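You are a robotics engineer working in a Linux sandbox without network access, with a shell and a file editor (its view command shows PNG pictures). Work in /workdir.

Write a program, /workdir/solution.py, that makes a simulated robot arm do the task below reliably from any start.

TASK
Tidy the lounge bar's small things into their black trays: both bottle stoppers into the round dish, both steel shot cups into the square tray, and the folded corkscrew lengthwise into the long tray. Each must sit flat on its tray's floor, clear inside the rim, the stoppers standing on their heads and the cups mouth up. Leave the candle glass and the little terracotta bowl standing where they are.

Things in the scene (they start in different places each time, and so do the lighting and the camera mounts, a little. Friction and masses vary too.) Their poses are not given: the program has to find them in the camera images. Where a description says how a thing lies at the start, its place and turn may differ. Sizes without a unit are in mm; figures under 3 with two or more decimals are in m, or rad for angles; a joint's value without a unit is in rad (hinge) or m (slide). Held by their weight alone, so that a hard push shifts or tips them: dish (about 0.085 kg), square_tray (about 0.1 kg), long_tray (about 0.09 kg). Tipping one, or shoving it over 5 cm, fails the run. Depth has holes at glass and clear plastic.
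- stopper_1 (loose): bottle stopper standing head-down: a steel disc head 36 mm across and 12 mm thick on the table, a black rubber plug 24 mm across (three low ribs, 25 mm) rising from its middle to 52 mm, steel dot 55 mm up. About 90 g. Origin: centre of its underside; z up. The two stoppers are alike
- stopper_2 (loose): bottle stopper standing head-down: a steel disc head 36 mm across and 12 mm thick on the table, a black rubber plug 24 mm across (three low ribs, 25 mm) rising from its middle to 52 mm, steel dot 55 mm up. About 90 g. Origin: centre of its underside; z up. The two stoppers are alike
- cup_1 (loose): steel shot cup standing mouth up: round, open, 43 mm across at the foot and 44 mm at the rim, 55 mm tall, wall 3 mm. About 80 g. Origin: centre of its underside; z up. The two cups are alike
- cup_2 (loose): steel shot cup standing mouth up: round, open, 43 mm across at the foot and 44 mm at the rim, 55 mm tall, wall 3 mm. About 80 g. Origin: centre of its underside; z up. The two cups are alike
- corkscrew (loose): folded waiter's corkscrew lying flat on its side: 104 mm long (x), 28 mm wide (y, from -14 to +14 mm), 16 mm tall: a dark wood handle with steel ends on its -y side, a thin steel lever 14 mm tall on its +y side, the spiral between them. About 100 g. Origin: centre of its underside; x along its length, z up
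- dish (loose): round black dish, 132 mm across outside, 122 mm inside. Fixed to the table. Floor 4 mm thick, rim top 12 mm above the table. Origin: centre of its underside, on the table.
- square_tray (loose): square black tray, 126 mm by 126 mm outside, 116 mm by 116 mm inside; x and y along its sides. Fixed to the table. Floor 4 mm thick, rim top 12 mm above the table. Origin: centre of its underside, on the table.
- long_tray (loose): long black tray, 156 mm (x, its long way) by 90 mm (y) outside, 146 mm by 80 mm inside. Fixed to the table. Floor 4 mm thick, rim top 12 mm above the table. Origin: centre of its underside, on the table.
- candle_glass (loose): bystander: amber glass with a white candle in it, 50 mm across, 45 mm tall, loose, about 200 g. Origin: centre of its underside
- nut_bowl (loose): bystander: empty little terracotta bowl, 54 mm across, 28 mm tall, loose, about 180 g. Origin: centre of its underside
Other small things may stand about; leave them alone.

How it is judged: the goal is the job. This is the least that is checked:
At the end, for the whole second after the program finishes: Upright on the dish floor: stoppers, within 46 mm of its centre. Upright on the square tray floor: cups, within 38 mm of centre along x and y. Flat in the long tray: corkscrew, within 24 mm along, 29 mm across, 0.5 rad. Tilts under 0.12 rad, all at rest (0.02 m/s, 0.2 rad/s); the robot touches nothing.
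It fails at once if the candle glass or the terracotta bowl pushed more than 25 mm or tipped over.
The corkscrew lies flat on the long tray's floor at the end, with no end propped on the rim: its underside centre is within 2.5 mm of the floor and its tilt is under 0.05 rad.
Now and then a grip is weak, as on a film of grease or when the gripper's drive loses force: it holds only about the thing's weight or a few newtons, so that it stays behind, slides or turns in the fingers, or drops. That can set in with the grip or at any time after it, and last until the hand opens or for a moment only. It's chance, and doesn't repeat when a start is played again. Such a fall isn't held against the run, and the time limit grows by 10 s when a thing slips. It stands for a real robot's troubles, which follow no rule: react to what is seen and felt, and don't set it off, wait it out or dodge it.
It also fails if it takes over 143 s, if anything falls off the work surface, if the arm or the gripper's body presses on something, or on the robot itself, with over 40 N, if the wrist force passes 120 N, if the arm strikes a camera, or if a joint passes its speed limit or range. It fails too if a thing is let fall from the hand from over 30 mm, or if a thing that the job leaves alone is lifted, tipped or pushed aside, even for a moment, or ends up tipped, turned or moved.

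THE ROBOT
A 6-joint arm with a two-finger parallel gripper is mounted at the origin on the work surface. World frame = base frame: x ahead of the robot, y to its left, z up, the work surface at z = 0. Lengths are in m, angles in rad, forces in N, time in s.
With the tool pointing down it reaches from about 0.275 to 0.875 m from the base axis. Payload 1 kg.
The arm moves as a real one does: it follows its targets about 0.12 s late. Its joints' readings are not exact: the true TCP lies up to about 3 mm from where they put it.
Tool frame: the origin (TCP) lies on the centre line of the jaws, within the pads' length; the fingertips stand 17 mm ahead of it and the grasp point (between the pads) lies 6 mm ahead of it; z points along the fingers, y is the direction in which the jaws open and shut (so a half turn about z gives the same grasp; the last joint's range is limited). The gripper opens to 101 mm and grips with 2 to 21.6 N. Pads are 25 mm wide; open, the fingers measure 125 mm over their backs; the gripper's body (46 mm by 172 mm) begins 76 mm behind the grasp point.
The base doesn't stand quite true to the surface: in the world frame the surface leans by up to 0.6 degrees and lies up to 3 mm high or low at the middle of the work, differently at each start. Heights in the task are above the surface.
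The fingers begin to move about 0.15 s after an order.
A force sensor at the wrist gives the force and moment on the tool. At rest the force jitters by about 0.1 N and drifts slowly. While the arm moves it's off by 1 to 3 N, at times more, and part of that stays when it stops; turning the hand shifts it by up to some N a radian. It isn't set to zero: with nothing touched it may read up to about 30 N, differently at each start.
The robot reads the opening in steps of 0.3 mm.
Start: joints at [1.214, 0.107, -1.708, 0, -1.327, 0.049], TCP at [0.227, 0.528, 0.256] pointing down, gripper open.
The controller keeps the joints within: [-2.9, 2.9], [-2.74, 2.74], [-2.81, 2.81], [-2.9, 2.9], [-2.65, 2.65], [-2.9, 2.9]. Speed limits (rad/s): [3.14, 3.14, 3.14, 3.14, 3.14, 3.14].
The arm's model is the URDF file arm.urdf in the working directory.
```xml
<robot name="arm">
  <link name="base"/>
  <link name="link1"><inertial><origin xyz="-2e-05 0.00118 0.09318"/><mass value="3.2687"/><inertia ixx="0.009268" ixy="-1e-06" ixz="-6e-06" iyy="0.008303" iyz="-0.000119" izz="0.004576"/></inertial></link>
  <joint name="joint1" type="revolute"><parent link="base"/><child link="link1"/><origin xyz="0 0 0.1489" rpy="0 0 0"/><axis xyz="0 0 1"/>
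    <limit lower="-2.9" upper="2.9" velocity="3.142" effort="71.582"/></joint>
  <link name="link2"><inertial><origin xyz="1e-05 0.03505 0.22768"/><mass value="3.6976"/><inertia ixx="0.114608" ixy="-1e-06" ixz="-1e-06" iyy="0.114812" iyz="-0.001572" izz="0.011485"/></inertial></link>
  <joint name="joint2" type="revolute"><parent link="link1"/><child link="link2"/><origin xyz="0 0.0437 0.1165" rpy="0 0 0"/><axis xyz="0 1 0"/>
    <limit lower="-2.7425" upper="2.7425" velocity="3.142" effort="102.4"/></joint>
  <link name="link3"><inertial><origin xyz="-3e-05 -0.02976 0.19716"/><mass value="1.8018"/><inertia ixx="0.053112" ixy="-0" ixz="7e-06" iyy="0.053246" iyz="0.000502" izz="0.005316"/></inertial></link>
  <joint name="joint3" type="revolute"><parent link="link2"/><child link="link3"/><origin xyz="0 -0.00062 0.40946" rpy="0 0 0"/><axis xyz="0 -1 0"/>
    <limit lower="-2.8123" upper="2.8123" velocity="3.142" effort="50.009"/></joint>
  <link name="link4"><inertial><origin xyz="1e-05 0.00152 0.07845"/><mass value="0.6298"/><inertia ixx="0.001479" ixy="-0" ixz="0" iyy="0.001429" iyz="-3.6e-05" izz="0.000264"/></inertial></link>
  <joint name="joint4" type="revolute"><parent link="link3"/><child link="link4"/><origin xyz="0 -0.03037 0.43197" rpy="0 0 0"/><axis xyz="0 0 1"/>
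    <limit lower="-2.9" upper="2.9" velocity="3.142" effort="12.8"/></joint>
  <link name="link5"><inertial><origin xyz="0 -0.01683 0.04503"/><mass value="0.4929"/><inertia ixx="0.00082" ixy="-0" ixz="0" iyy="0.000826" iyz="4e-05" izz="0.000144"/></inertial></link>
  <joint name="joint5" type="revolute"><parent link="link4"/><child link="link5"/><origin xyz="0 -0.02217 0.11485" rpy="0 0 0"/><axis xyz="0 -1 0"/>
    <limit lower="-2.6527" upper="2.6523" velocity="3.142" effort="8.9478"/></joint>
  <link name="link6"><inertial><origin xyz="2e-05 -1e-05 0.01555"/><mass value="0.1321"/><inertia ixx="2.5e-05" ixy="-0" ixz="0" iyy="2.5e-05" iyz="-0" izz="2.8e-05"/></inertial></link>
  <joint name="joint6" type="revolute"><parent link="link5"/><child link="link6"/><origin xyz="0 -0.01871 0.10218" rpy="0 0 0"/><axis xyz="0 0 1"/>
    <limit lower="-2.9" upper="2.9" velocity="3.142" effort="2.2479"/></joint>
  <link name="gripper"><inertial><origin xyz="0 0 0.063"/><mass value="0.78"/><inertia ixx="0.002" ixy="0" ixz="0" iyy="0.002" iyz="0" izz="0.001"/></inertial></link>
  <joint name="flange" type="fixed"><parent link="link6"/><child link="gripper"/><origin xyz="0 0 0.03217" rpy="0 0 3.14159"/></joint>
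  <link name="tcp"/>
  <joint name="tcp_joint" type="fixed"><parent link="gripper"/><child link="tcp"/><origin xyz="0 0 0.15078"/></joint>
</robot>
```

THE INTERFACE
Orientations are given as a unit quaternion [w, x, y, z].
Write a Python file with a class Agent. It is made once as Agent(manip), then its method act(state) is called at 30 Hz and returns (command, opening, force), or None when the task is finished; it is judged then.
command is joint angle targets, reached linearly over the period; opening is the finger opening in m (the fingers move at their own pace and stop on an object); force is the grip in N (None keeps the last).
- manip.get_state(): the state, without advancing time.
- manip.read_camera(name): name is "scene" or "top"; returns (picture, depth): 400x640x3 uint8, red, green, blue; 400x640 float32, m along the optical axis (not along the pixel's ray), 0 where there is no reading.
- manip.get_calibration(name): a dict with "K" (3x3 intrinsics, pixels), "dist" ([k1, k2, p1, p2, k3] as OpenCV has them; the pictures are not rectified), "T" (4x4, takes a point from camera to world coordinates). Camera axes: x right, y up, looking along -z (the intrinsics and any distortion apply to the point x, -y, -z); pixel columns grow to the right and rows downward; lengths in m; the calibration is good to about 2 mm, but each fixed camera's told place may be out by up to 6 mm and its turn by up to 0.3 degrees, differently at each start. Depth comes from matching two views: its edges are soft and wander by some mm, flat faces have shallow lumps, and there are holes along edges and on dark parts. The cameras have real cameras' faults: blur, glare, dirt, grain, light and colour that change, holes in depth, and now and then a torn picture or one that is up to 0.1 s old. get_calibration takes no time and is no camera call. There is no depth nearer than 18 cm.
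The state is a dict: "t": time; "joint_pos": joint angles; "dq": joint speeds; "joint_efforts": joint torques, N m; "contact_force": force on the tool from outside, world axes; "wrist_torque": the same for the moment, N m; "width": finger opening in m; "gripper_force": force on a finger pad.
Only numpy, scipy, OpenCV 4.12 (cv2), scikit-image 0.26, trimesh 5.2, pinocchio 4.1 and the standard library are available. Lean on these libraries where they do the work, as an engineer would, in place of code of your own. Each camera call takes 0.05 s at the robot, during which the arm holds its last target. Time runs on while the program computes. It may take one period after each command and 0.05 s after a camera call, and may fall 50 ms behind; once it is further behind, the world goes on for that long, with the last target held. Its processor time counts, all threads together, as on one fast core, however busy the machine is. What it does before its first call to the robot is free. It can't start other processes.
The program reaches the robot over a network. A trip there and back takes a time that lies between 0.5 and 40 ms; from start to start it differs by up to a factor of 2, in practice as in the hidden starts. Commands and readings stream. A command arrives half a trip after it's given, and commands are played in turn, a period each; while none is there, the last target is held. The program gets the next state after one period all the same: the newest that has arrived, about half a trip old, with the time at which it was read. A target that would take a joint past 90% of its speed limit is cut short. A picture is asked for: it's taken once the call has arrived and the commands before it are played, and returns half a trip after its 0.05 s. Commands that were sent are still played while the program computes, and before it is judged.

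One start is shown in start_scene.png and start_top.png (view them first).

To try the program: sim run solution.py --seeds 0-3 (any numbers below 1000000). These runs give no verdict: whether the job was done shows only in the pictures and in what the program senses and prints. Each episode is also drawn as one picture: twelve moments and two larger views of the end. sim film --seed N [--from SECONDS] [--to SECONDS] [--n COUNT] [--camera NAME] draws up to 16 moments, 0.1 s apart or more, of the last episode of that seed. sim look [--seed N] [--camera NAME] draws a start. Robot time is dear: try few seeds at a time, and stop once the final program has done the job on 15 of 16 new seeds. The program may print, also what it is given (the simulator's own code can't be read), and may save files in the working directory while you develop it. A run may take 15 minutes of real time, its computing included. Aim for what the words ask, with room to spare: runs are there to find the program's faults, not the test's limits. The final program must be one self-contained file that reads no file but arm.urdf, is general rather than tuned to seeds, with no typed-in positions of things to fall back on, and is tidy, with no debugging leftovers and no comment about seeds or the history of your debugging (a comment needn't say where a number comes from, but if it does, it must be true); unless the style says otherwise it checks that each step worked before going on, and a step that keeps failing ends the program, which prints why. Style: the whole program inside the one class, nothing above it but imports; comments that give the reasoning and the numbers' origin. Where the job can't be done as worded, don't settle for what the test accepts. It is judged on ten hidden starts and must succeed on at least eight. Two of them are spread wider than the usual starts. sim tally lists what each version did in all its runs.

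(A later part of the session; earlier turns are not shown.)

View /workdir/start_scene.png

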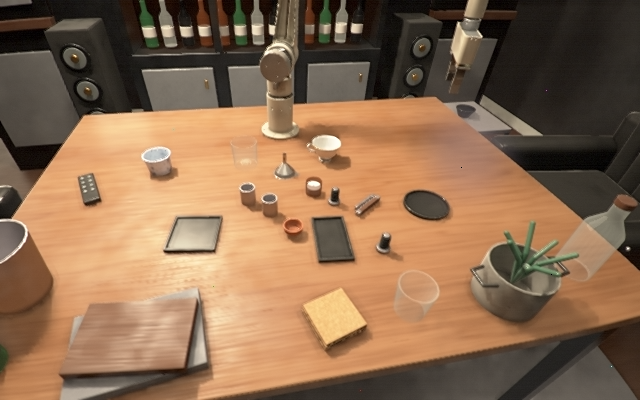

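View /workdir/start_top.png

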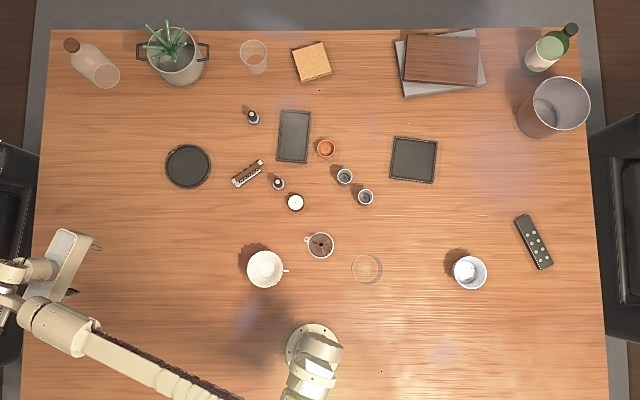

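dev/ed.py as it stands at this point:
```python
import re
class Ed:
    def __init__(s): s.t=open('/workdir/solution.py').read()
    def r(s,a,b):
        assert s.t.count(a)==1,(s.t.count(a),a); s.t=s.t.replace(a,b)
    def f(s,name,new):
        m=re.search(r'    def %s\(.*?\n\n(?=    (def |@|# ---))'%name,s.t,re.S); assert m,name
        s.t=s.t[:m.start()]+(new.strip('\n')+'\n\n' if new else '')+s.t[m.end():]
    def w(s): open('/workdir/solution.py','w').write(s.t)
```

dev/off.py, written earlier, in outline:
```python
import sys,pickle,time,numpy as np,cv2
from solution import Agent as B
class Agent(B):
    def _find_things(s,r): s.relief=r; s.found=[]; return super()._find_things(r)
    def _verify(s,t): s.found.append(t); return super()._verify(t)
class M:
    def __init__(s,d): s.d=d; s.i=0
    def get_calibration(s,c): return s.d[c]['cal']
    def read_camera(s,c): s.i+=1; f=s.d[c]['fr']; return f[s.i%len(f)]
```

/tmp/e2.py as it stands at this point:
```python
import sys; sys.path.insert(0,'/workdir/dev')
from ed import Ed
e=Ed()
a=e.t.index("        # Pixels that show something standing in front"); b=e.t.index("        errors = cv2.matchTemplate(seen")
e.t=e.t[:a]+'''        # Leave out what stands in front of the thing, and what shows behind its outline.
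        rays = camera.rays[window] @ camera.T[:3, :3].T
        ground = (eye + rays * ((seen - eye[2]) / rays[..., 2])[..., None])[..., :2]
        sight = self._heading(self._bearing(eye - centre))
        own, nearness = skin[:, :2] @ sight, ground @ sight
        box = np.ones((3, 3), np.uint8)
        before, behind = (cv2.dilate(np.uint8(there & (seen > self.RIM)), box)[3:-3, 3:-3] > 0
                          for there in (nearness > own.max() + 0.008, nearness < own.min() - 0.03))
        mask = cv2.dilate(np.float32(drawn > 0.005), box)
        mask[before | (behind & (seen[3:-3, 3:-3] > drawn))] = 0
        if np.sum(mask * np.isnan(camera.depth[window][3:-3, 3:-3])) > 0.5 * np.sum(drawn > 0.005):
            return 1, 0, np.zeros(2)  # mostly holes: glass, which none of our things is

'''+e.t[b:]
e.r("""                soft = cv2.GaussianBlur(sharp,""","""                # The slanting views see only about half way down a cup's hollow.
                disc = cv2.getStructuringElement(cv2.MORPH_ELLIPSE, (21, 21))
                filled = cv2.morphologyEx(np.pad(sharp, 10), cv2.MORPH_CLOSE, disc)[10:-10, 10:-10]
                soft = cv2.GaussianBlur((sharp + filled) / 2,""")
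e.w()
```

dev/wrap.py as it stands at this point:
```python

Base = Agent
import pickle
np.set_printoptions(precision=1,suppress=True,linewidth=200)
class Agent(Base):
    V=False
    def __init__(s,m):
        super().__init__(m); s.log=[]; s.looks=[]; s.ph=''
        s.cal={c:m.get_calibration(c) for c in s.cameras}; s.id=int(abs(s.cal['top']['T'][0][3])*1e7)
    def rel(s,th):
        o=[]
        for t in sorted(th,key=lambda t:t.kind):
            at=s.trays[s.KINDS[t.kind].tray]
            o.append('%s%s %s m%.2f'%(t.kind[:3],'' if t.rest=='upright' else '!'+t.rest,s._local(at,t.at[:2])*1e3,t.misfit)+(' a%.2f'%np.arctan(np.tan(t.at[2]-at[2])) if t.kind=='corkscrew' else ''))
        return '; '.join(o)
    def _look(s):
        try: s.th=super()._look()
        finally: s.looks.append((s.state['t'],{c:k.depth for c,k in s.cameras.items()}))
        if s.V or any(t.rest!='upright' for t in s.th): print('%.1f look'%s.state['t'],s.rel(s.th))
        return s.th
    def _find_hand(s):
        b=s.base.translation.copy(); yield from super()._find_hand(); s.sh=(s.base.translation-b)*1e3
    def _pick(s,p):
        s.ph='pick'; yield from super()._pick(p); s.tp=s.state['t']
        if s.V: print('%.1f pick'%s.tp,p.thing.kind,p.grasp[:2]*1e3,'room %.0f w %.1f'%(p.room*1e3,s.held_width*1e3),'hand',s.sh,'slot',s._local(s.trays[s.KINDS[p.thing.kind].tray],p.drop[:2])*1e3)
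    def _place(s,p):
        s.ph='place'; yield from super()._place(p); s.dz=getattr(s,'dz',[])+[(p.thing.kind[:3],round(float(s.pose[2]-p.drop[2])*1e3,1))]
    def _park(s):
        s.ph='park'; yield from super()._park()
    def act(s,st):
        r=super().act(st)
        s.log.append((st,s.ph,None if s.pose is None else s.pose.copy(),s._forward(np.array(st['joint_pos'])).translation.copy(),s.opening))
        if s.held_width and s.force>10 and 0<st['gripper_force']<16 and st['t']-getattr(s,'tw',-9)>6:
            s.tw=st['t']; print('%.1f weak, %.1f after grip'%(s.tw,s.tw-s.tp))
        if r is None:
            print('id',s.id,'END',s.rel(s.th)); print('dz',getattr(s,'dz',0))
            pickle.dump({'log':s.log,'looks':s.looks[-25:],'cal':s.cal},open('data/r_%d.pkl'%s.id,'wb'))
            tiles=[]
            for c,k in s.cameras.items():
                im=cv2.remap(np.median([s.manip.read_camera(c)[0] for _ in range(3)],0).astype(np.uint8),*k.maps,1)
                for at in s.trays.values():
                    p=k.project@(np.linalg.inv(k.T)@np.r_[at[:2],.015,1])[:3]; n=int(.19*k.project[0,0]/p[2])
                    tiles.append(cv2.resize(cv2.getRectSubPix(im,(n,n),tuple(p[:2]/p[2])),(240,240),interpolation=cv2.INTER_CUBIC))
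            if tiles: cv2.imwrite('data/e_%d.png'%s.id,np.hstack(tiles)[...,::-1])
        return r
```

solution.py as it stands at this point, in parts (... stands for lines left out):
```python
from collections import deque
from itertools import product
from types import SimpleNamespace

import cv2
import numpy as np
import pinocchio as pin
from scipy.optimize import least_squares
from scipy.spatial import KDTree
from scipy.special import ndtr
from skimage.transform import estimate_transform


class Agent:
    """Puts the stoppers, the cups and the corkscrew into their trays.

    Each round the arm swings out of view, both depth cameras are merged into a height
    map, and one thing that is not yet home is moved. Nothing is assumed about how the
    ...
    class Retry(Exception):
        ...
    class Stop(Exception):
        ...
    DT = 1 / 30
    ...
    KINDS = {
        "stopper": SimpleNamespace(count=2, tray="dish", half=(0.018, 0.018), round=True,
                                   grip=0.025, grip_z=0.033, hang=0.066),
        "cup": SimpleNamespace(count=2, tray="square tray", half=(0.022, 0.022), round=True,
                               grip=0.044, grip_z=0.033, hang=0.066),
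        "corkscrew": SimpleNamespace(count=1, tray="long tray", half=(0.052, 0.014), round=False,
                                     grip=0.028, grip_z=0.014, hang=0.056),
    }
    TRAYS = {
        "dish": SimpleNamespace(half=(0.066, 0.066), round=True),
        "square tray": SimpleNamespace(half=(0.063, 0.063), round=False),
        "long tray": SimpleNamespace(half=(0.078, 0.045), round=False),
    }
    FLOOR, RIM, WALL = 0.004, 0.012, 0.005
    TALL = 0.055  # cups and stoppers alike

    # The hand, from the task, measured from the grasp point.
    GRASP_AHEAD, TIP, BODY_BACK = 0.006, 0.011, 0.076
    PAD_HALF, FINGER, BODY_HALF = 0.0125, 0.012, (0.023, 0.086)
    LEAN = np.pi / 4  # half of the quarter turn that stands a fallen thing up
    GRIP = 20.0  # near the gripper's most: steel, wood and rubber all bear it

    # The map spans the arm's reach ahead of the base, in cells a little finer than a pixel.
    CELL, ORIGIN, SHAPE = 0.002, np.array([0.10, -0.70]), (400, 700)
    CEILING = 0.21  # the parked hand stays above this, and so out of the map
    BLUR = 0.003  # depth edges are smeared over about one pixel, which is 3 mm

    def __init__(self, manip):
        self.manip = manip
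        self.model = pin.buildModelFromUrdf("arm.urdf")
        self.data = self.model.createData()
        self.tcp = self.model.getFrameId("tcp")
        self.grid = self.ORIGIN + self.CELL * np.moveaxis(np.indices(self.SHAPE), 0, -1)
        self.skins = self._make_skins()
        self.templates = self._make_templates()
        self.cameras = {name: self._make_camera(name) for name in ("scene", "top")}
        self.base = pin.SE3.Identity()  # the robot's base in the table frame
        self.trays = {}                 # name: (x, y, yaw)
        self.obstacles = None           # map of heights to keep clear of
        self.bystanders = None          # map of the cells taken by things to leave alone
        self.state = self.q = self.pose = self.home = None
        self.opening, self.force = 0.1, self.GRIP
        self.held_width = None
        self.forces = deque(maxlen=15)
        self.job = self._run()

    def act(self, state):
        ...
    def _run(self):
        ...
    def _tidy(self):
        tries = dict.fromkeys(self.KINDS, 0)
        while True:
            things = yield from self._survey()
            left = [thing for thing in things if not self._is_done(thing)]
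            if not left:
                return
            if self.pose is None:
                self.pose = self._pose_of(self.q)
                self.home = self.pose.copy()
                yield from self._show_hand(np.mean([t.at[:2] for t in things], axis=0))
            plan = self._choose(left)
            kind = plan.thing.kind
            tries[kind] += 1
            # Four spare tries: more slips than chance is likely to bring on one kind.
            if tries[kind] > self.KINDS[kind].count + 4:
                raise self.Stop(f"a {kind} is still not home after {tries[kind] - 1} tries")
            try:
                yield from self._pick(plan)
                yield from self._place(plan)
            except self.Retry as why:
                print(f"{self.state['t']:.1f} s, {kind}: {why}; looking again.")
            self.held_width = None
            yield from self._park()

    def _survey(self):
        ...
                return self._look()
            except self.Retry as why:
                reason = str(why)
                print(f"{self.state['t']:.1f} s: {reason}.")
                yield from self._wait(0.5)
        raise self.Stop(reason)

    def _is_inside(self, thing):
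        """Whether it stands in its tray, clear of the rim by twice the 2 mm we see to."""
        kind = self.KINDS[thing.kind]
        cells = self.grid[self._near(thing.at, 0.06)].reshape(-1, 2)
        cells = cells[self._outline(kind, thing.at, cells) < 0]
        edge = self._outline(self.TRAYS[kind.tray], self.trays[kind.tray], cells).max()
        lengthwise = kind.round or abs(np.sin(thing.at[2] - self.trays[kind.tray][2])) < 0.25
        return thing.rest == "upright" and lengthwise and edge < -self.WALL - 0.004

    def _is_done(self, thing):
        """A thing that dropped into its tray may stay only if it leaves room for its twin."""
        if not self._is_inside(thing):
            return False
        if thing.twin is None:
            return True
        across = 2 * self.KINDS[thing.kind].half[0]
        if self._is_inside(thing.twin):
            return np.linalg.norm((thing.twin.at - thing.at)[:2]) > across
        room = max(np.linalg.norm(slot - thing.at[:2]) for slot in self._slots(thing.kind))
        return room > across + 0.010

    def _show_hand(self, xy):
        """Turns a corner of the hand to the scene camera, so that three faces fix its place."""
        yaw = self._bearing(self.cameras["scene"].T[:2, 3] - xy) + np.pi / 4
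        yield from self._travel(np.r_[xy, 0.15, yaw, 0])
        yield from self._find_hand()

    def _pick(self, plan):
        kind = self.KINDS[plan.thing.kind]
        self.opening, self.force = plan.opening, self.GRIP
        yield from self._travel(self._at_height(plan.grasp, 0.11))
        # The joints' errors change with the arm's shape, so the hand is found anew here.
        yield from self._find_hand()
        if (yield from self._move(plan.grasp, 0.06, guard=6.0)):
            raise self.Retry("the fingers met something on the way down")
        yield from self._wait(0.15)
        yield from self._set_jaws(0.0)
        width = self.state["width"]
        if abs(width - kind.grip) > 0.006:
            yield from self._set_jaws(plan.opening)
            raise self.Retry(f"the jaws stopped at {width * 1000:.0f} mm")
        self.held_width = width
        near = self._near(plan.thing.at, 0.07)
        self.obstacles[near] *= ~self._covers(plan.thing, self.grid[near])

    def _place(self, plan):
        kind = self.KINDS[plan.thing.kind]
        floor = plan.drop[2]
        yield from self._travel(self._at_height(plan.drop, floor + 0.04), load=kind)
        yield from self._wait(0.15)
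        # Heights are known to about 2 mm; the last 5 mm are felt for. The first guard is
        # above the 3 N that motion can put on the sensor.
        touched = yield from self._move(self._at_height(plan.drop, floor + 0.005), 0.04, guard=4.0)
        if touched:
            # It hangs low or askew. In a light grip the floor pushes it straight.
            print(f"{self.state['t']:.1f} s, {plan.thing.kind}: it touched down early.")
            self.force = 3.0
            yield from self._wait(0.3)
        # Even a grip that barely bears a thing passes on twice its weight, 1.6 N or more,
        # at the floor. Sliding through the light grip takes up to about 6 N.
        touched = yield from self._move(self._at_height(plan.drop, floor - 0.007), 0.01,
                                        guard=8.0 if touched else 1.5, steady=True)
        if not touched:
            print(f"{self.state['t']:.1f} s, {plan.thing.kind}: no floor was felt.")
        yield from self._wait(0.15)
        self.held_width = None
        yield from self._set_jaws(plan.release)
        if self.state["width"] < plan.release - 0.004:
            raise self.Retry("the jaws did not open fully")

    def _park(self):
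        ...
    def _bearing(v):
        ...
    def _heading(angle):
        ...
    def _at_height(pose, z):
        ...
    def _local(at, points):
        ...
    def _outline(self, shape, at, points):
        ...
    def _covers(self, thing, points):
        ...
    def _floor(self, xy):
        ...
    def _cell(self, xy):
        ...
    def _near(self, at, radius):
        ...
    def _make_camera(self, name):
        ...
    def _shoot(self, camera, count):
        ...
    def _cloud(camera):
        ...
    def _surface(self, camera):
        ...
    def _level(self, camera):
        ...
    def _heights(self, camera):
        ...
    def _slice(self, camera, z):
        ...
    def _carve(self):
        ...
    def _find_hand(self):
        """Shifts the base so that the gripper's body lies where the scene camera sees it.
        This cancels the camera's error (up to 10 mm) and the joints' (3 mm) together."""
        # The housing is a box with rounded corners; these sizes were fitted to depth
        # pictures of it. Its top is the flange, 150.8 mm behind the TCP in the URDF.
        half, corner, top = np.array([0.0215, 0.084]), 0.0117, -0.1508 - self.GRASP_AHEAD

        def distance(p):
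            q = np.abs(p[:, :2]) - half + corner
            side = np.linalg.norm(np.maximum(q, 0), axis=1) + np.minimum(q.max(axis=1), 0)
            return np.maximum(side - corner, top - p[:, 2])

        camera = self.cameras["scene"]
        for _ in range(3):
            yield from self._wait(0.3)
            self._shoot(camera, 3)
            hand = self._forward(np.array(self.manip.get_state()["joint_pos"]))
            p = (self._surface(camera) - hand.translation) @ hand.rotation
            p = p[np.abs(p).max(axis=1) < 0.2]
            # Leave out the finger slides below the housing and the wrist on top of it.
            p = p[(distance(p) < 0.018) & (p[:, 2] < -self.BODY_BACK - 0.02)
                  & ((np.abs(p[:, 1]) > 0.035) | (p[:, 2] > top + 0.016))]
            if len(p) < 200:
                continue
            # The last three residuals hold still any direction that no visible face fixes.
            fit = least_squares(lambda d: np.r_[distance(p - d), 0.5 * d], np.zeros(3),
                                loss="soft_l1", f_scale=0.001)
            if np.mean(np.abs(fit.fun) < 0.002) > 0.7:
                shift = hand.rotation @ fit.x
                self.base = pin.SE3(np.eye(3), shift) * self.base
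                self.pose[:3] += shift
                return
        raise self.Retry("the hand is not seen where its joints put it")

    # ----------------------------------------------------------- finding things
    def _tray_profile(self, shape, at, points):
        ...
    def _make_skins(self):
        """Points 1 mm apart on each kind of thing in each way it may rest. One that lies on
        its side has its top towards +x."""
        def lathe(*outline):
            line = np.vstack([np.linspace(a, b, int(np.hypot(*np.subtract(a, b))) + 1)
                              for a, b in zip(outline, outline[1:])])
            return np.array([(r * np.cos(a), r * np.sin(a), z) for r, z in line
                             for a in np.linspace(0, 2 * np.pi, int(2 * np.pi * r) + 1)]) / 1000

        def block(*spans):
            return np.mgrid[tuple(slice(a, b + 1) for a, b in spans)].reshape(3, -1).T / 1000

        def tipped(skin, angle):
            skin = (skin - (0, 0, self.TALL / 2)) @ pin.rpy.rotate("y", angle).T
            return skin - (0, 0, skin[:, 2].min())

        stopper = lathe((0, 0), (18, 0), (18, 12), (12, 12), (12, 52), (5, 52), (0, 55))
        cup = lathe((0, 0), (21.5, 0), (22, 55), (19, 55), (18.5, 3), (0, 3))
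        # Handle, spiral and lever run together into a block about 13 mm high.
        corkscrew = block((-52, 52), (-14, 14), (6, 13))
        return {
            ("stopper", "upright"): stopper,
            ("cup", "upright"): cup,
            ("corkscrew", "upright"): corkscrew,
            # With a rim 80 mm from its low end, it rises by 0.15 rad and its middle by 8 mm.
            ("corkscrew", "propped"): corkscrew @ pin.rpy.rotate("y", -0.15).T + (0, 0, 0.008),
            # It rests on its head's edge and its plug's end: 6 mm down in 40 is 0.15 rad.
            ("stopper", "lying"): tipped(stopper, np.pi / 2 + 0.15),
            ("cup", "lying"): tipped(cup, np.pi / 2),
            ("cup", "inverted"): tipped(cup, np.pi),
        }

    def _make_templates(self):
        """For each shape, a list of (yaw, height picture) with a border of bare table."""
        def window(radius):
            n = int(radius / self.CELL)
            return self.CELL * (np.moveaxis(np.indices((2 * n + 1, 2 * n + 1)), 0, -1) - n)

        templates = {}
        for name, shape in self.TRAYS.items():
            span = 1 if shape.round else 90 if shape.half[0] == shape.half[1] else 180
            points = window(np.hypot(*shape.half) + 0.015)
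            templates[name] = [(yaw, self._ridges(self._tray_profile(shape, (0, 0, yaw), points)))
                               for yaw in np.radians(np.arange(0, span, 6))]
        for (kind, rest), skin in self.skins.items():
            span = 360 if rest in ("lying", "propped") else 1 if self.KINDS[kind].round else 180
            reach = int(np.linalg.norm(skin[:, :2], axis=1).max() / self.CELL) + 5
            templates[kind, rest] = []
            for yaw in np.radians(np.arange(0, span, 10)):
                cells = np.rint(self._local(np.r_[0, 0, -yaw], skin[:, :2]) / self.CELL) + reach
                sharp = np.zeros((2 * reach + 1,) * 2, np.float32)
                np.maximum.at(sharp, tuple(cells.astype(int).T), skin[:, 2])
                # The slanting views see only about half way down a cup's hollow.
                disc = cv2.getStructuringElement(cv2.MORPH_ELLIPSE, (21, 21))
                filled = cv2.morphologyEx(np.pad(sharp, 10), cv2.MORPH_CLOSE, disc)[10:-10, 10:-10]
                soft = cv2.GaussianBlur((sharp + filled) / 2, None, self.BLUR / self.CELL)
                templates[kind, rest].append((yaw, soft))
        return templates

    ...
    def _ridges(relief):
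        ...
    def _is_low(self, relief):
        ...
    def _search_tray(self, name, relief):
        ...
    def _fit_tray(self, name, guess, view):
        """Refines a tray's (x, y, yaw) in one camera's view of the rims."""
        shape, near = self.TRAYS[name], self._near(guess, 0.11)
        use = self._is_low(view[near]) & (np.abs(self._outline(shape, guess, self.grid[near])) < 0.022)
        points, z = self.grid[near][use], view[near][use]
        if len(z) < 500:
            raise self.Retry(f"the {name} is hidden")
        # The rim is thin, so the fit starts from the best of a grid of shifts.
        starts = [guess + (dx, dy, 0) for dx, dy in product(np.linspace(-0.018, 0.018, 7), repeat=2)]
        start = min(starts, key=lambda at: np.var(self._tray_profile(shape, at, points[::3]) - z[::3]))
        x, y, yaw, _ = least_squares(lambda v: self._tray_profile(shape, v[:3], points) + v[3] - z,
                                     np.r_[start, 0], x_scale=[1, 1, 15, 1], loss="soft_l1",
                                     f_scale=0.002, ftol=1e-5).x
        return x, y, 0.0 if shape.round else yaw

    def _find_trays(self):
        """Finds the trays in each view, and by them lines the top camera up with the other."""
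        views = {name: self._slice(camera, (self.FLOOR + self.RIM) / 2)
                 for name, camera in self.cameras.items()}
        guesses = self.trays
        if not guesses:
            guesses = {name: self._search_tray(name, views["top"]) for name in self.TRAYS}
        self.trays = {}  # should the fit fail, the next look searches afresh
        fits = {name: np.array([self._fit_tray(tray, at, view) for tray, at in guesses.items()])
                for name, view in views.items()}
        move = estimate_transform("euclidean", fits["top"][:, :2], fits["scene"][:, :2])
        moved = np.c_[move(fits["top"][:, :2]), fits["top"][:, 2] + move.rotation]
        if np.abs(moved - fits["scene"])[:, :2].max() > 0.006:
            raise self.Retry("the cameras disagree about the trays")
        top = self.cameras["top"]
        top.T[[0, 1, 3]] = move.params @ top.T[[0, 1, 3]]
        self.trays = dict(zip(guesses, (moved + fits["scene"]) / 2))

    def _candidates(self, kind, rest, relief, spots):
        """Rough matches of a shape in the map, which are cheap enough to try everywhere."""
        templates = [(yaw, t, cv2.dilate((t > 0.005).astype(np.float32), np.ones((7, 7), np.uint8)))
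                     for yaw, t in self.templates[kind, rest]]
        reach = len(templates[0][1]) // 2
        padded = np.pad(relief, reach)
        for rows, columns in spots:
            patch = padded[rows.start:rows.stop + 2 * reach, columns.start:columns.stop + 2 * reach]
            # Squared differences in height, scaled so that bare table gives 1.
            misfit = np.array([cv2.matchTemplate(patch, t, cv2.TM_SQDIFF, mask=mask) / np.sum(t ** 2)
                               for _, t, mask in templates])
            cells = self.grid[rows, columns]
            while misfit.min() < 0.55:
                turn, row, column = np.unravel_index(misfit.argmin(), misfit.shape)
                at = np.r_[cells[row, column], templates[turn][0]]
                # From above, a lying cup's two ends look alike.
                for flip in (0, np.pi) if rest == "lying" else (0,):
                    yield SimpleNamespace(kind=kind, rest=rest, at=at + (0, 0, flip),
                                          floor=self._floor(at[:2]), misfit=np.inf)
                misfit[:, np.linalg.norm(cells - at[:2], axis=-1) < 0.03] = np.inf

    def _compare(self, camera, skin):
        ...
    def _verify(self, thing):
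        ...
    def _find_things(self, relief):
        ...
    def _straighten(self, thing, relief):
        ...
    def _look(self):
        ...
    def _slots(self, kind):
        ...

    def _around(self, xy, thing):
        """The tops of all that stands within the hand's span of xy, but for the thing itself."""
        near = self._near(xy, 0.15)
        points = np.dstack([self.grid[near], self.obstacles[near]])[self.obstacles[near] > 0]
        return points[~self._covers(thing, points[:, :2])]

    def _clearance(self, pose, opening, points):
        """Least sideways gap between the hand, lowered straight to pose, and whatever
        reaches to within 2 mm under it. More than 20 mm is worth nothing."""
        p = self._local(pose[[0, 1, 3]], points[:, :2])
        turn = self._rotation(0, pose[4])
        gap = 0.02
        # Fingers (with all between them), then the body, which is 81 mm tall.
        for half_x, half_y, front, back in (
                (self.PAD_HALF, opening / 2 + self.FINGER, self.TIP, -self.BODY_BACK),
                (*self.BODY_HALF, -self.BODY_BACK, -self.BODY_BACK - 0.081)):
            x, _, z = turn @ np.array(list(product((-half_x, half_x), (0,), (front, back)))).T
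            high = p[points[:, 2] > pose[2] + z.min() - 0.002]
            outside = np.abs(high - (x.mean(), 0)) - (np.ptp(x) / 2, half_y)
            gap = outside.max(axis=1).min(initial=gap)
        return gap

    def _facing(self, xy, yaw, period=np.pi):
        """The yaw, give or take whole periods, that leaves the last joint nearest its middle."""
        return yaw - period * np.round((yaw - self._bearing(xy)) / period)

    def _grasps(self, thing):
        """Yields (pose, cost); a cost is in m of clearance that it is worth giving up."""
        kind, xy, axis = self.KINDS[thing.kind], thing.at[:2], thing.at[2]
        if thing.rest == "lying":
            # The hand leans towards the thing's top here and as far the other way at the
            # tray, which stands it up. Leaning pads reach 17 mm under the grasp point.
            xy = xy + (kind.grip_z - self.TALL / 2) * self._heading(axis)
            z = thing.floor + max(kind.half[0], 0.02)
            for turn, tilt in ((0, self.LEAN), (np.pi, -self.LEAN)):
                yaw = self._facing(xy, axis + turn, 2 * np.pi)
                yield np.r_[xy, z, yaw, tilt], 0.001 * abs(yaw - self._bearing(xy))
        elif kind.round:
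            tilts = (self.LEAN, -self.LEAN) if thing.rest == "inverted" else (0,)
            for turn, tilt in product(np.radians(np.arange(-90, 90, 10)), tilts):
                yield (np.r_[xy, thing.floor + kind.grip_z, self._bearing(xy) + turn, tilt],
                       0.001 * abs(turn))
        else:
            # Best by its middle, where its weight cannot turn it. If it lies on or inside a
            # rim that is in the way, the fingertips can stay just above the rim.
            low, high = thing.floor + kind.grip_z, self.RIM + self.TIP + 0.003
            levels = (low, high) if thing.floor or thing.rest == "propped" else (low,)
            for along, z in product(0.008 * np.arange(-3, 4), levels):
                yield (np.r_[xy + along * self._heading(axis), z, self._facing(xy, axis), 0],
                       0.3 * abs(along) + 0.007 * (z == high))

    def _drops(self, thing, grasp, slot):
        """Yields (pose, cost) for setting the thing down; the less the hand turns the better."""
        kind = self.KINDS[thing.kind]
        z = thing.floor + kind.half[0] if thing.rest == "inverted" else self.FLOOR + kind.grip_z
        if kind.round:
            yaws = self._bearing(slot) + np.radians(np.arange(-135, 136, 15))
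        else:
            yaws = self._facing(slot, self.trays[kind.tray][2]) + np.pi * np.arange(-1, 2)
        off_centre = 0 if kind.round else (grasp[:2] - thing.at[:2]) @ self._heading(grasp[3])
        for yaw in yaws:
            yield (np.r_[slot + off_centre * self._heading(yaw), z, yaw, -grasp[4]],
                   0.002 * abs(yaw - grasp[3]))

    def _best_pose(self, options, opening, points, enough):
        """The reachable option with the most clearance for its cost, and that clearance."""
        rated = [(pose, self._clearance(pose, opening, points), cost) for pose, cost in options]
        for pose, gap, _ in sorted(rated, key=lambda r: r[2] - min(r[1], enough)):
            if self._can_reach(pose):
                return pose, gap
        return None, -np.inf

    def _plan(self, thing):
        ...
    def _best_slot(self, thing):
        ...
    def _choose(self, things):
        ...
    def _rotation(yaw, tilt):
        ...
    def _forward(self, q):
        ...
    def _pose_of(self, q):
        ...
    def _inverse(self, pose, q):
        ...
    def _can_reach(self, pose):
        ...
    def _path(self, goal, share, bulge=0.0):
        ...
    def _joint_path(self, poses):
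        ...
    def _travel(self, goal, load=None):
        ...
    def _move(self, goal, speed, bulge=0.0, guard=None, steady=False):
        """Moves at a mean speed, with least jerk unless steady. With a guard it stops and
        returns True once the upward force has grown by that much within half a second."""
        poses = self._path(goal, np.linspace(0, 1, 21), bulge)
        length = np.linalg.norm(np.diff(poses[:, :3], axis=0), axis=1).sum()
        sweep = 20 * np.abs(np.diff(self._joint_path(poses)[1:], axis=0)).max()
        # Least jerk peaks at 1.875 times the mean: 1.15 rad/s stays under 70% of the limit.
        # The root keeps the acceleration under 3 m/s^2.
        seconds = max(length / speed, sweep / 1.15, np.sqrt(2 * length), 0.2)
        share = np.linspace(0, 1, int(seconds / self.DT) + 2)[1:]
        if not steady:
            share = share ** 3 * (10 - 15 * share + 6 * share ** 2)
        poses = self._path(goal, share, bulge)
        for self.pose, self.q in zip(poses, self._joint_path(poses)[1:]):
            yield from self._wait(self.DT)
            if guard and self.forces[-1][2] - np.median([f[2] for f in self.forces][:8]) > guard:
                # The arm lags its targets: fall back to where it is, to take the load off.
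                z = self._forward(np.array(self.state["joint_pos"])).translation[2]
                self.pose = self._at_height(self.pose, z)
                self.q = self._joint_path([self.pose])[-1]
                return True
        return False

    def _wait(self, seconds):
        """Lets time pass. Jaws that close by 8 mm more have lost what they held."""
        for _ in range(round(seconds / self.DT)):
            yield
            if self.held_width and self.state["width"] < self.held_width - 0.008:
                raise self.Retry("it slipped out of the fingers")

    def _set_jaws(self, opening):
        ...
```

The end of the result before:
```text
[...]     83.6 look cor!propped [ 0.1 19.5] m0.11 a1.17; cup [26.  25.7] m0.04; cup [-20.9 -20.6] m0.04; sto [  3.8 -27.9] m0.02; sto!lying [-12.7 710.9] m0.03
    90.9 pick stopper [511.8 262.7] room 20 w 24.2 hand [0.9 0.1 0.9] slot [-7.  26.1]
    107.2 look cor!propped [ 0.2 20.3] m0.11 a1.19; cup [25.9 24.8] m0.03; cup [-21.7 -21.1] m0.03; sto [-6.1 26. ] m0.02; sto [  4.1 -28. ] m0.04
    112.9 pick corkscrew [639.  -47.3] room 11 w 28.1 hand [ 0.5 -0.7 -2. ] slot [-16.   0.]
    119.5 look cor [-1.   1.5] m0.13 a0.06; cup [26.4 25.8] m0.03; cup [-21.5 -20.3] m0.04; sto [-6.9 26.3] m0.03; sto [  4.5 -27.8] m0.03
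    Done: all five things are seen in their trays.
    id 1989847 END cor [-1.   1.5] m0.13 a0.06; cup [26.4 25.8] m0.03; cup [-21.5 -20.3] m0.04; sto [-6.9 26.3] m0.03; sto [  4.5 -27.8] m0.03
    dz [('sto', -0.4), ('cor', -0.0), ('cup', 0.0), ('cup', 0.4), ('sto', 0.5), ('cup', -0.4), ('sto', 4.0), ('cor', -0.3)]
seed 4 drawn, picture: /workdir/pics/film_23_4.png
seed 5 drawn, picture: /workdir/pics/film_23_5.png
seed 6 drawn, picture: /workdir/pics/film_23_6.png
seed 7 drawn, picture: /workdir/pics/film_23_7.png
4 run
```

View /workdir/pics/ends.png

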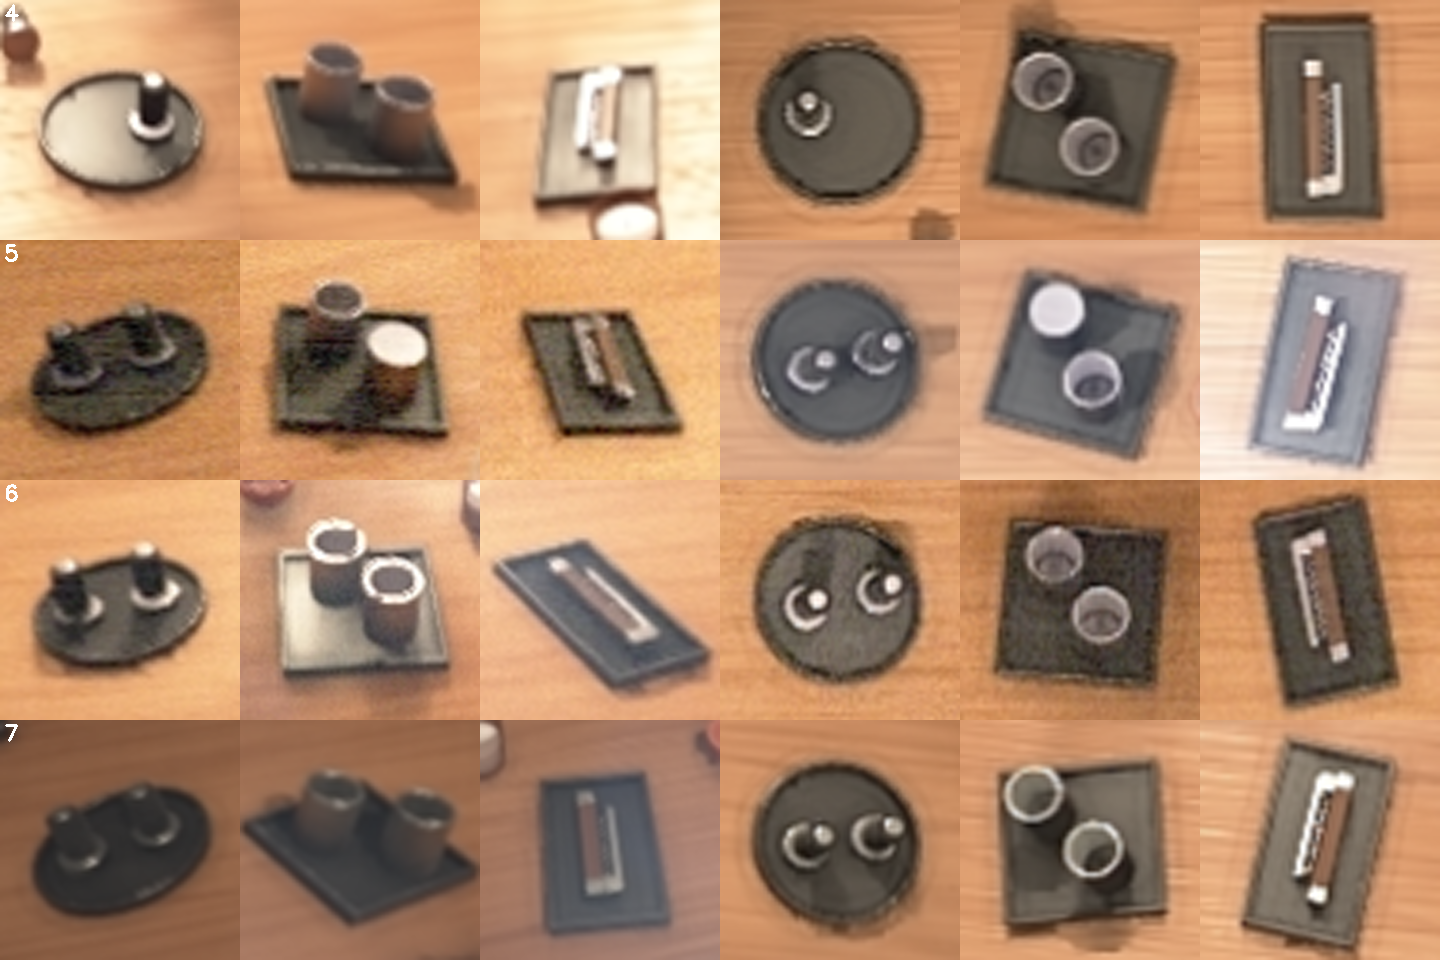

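```bash
cd /workdir; cat > /tmp/e4.py <<'E'
import sys; sys.path.insert(0,'/workdir/dev')
from ed import Ed
e=Ed()
e.f('_is_inside','')
e.f('_is_done','''
    def _is_done(self, thing):
        """Whether it stands in its tray, clear of the rim by twice the 2 mm that we see to."""
        kind = self.KINDS[thing.kind]
        tray = self.trays[kind.tray]
        cells = self.grid[self._near(thing.at, 0.06)]
        cells = cells[self._outline(kind, thing.at, cells) < 0]
        edge = self._outline(self.TRAYS[kind.tray], tray, cells).max()
        if thing.rest != "upright" or edge > -self.WALL - 0.004:
            return False
        if kind.round:
            # One that fell in may lean on the rim or on its twin, which is hard to see, or
            # leave its twin no room. So it counts only where one was set down.
            return any(np.linalg.norm(thing.at[:2] - xy) < 0.008 for xy in self.set_down)
        return abs(np.sin(thing.at[2] - tray[2])) < 0.2
''')
e.r("        self.held_width = None\n        self.forces","        self.holding = False\n        self.forces")
e.r("            self.held_width = None\n            yield from self._park","            self.holding = False\n            yield from self._park")
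e.r("self.held_width = width","self.holding = True"); e.r("self.held_width = None","self.holding = False")
e.r("""if self.held_width and self.state["width"] < self.held_width - 0.008:""","""if self.holding and self.state["width"] < 0.010:""")
e.r("Jaws that close by 8 mm more have lost what they held.","Nothing we carry is thinner than 14 mm, however it turns in the jaws.")
e.r("""            raise self.Retry("the jaws did not open fully")
""","""            raise self.Retry("the jaws did not open fully")
        self.set_down.append(plan.drop[:2])
""")
e.r("        self.state = self.q =","        self.set_down = []              # where things were let go of in good order\n        self.state = self.q =")
e.r("""        yield from self._find_hand()

    def _pick""","""        if not (yield from self._find_hand()):
            raise self.Stop("the hand is not seen where its joints put it")

    def _pick""")
e.r("so the hand is found anew here.\n","so the hand is found anew here.\n        # If it is hidden, the last fix is still good to about 3 mm.\n")
e.r("""                return
        raise self.Retry("the hand is not seen where its joints put it")
""","""                return True
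        return False
""")
e.f('_clearance','''
    def _clearance(self, pose, opening, points):
        """Least sideways gap between the hand, lowered straight to pose, and whatever
        reaches to within 2 mm under it. More than 20 mm is worth nothing."""
        p = self._local(pose[[0, 1, 3]], points[:, :2])
        turn = self._rotation(0, pose[4])
        gap = 0.02
        # The fingers with all between them, then the body; in slices if they lean.
        for half_x, half_y, front, back in (
                (self.PAD_HALF, opening / 2 + self.FINGER, self.TIP, -self.BODY_BACK),
                (*self.BODY_HALF, -self.BODY_BACK, -self.FLANGE_BACK)):
            for ends in pairwise(np.linspace(front, back, 13 if pose[4] else 2)):
                x, _, z = turn @ np.array(list(product((-half_x, half_x), (0,), ends))).T
                high = p[points[:, 2] > pose[2] + z.min() - 0.002]
                outside = np.abs(high - (x.mean(), 0)) - (np.ptp(x) / 2, half_y)
                gap = outside.max(axis=1).min(initial=gap)
        return gap
''')
e.r("import product","import pairwise, product")
e.r("    PAD_HALF, FINGER","    FLANGE_BACK = 0.1508 + GRASP_AHEAD  # from the URDF\n    PAD_HALF, FINGER")
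e.r("Its top is the flange, 150.8 mm behind the TCP in the URDF.","Its top is at the flange."); e.r("-0.1508 - self.GRASP_AHEAD","-self.FLANGE_BACK")
e.r("    LEAN = np.pi / 4  # half of the quarter turn that stands a fallen thing up\n","")
a=e.t.index("            # The hand leans towards the thing's top"); b=e.t.index("        else:\n            # Best by its middle")
e.t=e.t[:a]+'''            # The hand leans towards the thing's top, so that a quarter turn the other way
            # stands it up. Leaning pads reach 17 mm under the grasp point.
            xy = xy + (kind.grip_z - self.TALL / 2) * self._heading(axis)
            z = thing.floor + max(kind.half[0], 0.02)
            for side, lean in product((1, -1), np.radians([45, 35, 25, 55])):
                yaw = self._facing(xy, axis + np.pi * (side < 0), 2 * np.pi)
                yield (np.r_[xy, z, yaw, side * lean],
                       0.001 * abs(yaw - self._bearing(xy)) + 0.01 * abs(lean - np.pi / 4))
        elif kind.round:
            tilts = (np.pi / 4, -np.pi / 4) if thing.rest == "inverted" else (0,)
            for turn, tilt in product(np.radians(np.arange(-90, 90, 10)), tilts):
                yield (np.r_[xy, thing.floor + kind.grip_z, self._bearing(xy) + turn, tilt],
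                       0.001 * abs(turn))
'''+e.t[b:]
e.r("z, yaw, -grasp[4]],","z, yaw, tilt],")
e.r("        off_centre = 0 if","        tilt = grasp[4] - np.sign(grasp[4]) * np.pi / 2\n        off_centre = 0 if")
a=e.t.index("        poses = self._path(goal, np.linspace(0, 1, 21), bulge)"); b=e.t.index("        for self.pose, self.q in")
e.t=e.t[:a]+'''        knots = np.linspace(0, 1, 41)
        poses = self._path(goal, knots, bulge)
        steps = np.linalg.norm(np.diff(poses[:, :3], axis=0), axis=1)
        turns = np.abs(np.diff(self._joint_path(poses)[1:], axis=0)).max(axis=1)
        # Least jerk peaks at 1.875 times the mean: 1.15 rad/s stays under 70% of the limit.
        # The root keeps the acceleration near 2 m/s^2 at most.
        clock = np.r_[0, np.cumsum(np.maximum(steps / speed, turns / 1.15) + 1e-6)]
        seconds = max(clock[-1], np.sqrt(3 * steps.sum()))
        share = np.linspace(0, 1, int(seconds / self.DT) + 2)[1:]
        if not steady:
            share = share ** 3 * (10 - 15 * share + 6 * share ** 2)
        poses = self._path(goal, np.interp(share * clock[-1], clock, knots), bulge)
'''+e.t[b:]
# trays weighted by how much of them is seen
e.r('''"""Refines a tray's (x, y, yaw) in one camera's view of the rims."""''','''"""A tray's x, y and yaw in one camera's view, and the share of its rim that shows."""''')
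e.r("""        use = self._is_low(view[near]) & (np.abs(self._outline(shape, guess, self.grid[near])) < 0.022)
""","""        band = np.abs(self._outline(shape, guess, self.grid[near])) < 0.022
        use = band & self._is_low(view[near])
""")
e.r("""        if len(z) < 500:
            raise self.Retry(f"the {name} is hidden")
""","""        shown = use.sum() / band.sum()
        if shown < 0.2:
            return *guess, 0.01
""")
e.r("0.0 if shape.round else yaw\n","0.0 if shape.round else yaw, shown\n")
a=e.t.index("        fits = {name: np.array("); b=e.t.index("    def _candidates")
e.t=e.t[:a]+'''        top, scene = (np.array([self._fit_tray(tray, at, views[name]) for tray, at in guesses.items()])
                      for name in ("top", "scene"))
        # Half a rim may leave a direction open, so trust falls steeply with what is hidden.
        trust = np.array([top[:, 3:], scene[:, 3:]]) ** 4

        def moved(x):
            return np.c_[self._local(np.r_[0, 0, -x[2]], top[:, :2]), top[:, 2]] + x

        fit = least_squares(lambda x: ((moved(x) - scene[:, :3]) * trust.min(axis=0))[:, :2].ravel(),
                            np.zeros(3))
        if np.abs(fit.fun).max() > 0.005:
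            raise self.Retry("the cameras disagree about the trays")
        move = pin.SE3(pin.rpy.rotate("z", fit.x[2]), np.r_[fit.x[:2], 0])
        self.cameras["top"].T = move.homogeneous @ self.cameras["top"].T
        both = (trust[0] * moved(fit.x) + trust[1] * scene[:, :3]) / trust.sum(axis=0)
        self.trays = dict(zip(guesses, both))

'''+e.t[b:]
e.r("from skimage.transform import estimate_transform\n","")
e.r("""        # Handle, spiral and lever run together into a block about 13 mm high.
        corkscrew = block((-52, 52), (-14, 14), (6, 13))
""","""        # Handle, spiral and lever; what the task does not give is judged from the pictures.
        corkscrew = np.vstack([block((-52, 52), (-14, -2), (4, 15)), block((-32, 52), (-1, 10), (4, 8)),
                               block((-34, 52), (11, 14), (4, 14))])
""")
e.r("""span = 360 if rest in ("lying", "propped") else 1 if self.KINDS[kind].round else 180""","""span = 1 if self.KINDS[kind].round and rest != "lying" else 360""")
e.w()
E
python /tmp/e4.py; sed -i "s/s.held_width\*1e3/s.state['width']*1e3/; s/s.held_width/s.holding/; s/yield from super()._find_hand(); s.sh=(s.base.translation-b)\*1e3/r=yield from super()._find_hand(); s.sh=(s.base.translation-b)*1e3; r or print('HAND NOT SEEN'); return r/" dev/wrap.py
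export OMP_NUM_THREADS=1 OPENBLAS_NUM_THREADS=1; python dev/off.py | cut -c1-150 | grep -e seed -e '  corks' -e 2nd -e rivals
cat > dev/off2.py <<'E'
import sys; sys.path.insert(0,'dev')
from off import *
np.set_printoptions(precision=3)
def load(s,idx):
    d=pickle.load(open(f'data/run{s}.pkl','rb'))
    A=Agent(M({c:{'cal':d['cal'][c]} for c in d['cal']}))
    for i in idx:
        A._shoot=lambda c,n:setattr(c,'depth',d['looks'][i][1][c.name]); th=A._look()
    return A,th
def dry(A,p):
    A.q=np.array([1.214,0.107,-1.708,0,-1.327,0.049]); A.pose=A._pose_of(A.q); A.home=A.pose.copy(); o=[]; Q=[A.q]
    for g in (A._travel(A._at_height(p.grasp,.11)),A._move(p.grasp,.06),A._travel(A._at_height(p.drop,.077),A.KINDS[p.thing.kind]),A._move(p.drop,.04),A._park()):
        n=len(Q)
        for _ in g: Q.append(A.q)
        o.append(round((len(Q)-n)/30,1))
    return o,round(np.abs(np.diff(Q,axis=0)).max()*30,2),round(np.max(Q,0)[4],2)
if __name__=='__main__':
  for s in (4,5):
    A,th=load(s,(0,-1))
    for t in th:
        if t.rest!='upright':
            p=A._plan(t); print(s,t.kind,t.rest,t.at,p and (p.room,p.grasp,p.drop,dry(A,p)))
            print([(f.rest,round(f.at[2],2),round(float(f.misfit),3)) for f in A.found if np.linalg.norm(f.at[:2]-t.at[:2])<.02 and f.kind==t.kind])
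  A,th=load(4,(0,-1)); t=[t for t in th if t.rest=='lying'][0]; A.obstacles*=~A._covers(t,A.grid)
  for xy in ((.42,-.1),(.68,.15),(.6,.4)):
    for a in np.arange(0,6.28,.785):
        t.at=np.r_[xy,a]; p=A._plan(t)
        try: print(xy,'%.1f'%a,p and (round(p.room,3),p.grasp[3:],p.drop[3:],dry(A,p)))
        except A.Stop as e: print(xy,a,e)
E
python dev/off2.py
```

```text
seed 0 2.94
   corkscrew 0.083 [ 472.1   96.2 1876.7] [] room 17.2
   rivals [('cup', 0.26, array([830.,  -2.])), ('cup', 0.27, array([872., -17.])), ('stopper', 0.28, array([578., 251.]))]
   2nd 1.77 plan 0.04 [('cup', 'inverted', 0.17), ('cup', 'inverted', 0.18), ('cup', 'lying', 0.19)]
seed 1 2.94
   corkscrew 0.102 [ 486.5  -84.4 2717.4] [] room 20.0
   rivals [('corkscrew', 0.25, array([467., -76.])), ('cup', 0.26, array([843., -10.])), ('corkscrew', 0.27, array([503., -95.]))]
   2nd 1.75 plan 0.05 [('cup', 'inverted', 0.16), ('cup', 'inverted', 0.18), ('cup', 'lying', 0.19)]
seed 2 3.08
   corkscrew 0.087 [ 429.6   -7.4 1325.8] [] room 20.0
   rivals [('cup', 0.27, array([824.,   3.])), ('corkscrew', 0.27, array([426., -31.])), ('stopper', 0.27, array([ 524., -299.]))]
   2nd 1.86 plan 0.06 [('cup', 'inverted', 0.15), ('cup', 'lying', 0.18), ('cup', 'inverted', 0.23)]
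seed 3 2.92
   corkscrew 0.095 [ 544.8 -127.2 1288.2] [] room 20.0
   rivals [('cup', 0.26, array([837.,  13.])), ('corkscrew', 0.28, array([ 539., -149.])), ('cup', 0.28, array([870., -15.]))]
   2nd 1.69 plan 0.05 [('cup', 'lying', 0.24), ('cup', 'inverted', 0.25), ('cup', 'inverted', 0.26)]
seed 4 2.93
   corkscrew 0.060 [ 699.6  122.8 1687.9] [] room 8.3
   rivals [('cup', 0.26, array([844.,   8.])), ('corkscrew', 0.26, array([700., 101.])), ('cup', 0.27, array([868., -16.]))]
   2nd 1.72 plan 0.05 [('cup', 'inverted', 0.23), ('corkscrew', 'propped', 0.23), ('cup', 'inverted', 0.24)]
seed 5 2.83
   corkscrew 0.067 [ 691.8  -63.5 1605.3] [] room 20.0
   rivals [('cup', 0.26, array([841., -13.])), ('stopper', 0.26, array([295., -28.])), ('cup', 0.27, array([872., -18.]))]
   2nd 1.80 plan 0.05 [('cup', 'inverted', 0.23), ('corkscrew', 'propped', 0.24), ('cup', 'inverted', 0.24)]
seed 6 2.74
   corkscrew 0.128 [ 422.4   84.3 1508.4] [] room 20.0
   rivals [('cup', 0.27, array([844.,   9.])), ('stopper', 0.29, array([ 518., -113.])), ('cup', 0.29, array([871., -16.]))]
   2nd 1.88 plan 0.05 [('cup', 'inverted', 0.16), ('cup', 'inverted', 0.18), ('cup', 'lying', 0.2)]
seed 7 2.79
   corkscrew 0.055 [ 636.6 -232.   856.7] [] room 20.0
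   rivals [('cup', 0.26, array([843.,  12.])), ('stopper', 0.27, array([292., -20.])), ('corkscrew', 0.28, array([ 622., -249.]))]
   2nd 1.87 plan 0.05 [('cup', 'inverted', 0.2), ('cup', 'lying', 0.22), ('cup', 'inverted', 0.23)]
seed 8 2.84
   corkscrew 0.090 [486.3   4.1 321.8] [] room 20.0
   rivals [('cup', 0.25, array([842.,  10.])), ('cup', 0.26, array([875., -18.])), ('stopper', 0.27, array([302., -26.]))]
   2nd 1.72 plan 0.05 [('cup', 'inverted', 0.22), ('cup', 'inverted', 0.22), ('corkscrew', 'propped', 0.23)]
seed 9 2.88
   corkscrew 0.092 [ 623.8 -228.3 2183.3] [] room 20.0
   rivals [('corkscrew', 0.26, array([ 639., -245.])), ('stopper', 0.27, array([599., 188.])), ('cup', 0.28, array([844.,  -2.]))]
   2nd 1.86 plan 0.05 [('cup', 'inverted', 0.18), ('cup', 'lying', 0.18), ('cup', 'lying', 0.23)]
seed 10 2.78
   corkscrew 0.103 [527.6  84.7 741.9] [] room 20.0
   rivals [('corkscrew', 0.24, array([511.,  68.])), ('cup', 0.25, array([848.,  15.])), ('cup', 0.25, array([874., -11.]))]
   2nd 1.89 plan 0.04 [('cup', 'inverted', 0.16), ('cup', 'lying', 0.18), ('cup', 'inverted', 0.2)]
seed 11 2.93
   corkscrew 0.066 [490.6  -1.8 909.8] [] room 20.0
   rivals [('corkscrew', 0.27, array([477., -19.])), ('cup', 0.28, array([869., -20.])), ('cup', 0.28, array([836.,  -6.]))]
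   2nd 1.85 plan 0.06 [('cup', 'inverted', 0.2), ('corkscrew', 'propped', 0.23), ('cup', 'inverted', 0.25)]
Traceback (most recent call last):
  File "/workdir/dev/off2.py", line 22, in <module>
    p=A._plan(t); print(s,t.kind,t.rest,t.at,p and (p.room,p.grasp,p.drop,dry(A,p)))
                                                                          ~~~^^^^^
  File "/workdir/dev/off2.py", line 14, in dry
    for _ in g: Q.append(A.q)
             ^
  File "/workdir/solution.py", line 862, in _travel
    yield from self._move(self._at_height(goal, max(height, goal[2])), speed, bulge)
  File "/workdir/solution.py", line 872, in _move
    turns = np.abs(np.diff(self._joint_path(poses)[1:], axis=0)).max(axis=1)
                           ~~~~~~~~~~~~~~~~^^^^^^^
  File "/workdir/solution.py", line 831, in _joint_path
    raise self.Stop("a move would leave the arm's reach")
solution.Agent.Stop: a move would leave the arm's reach
```

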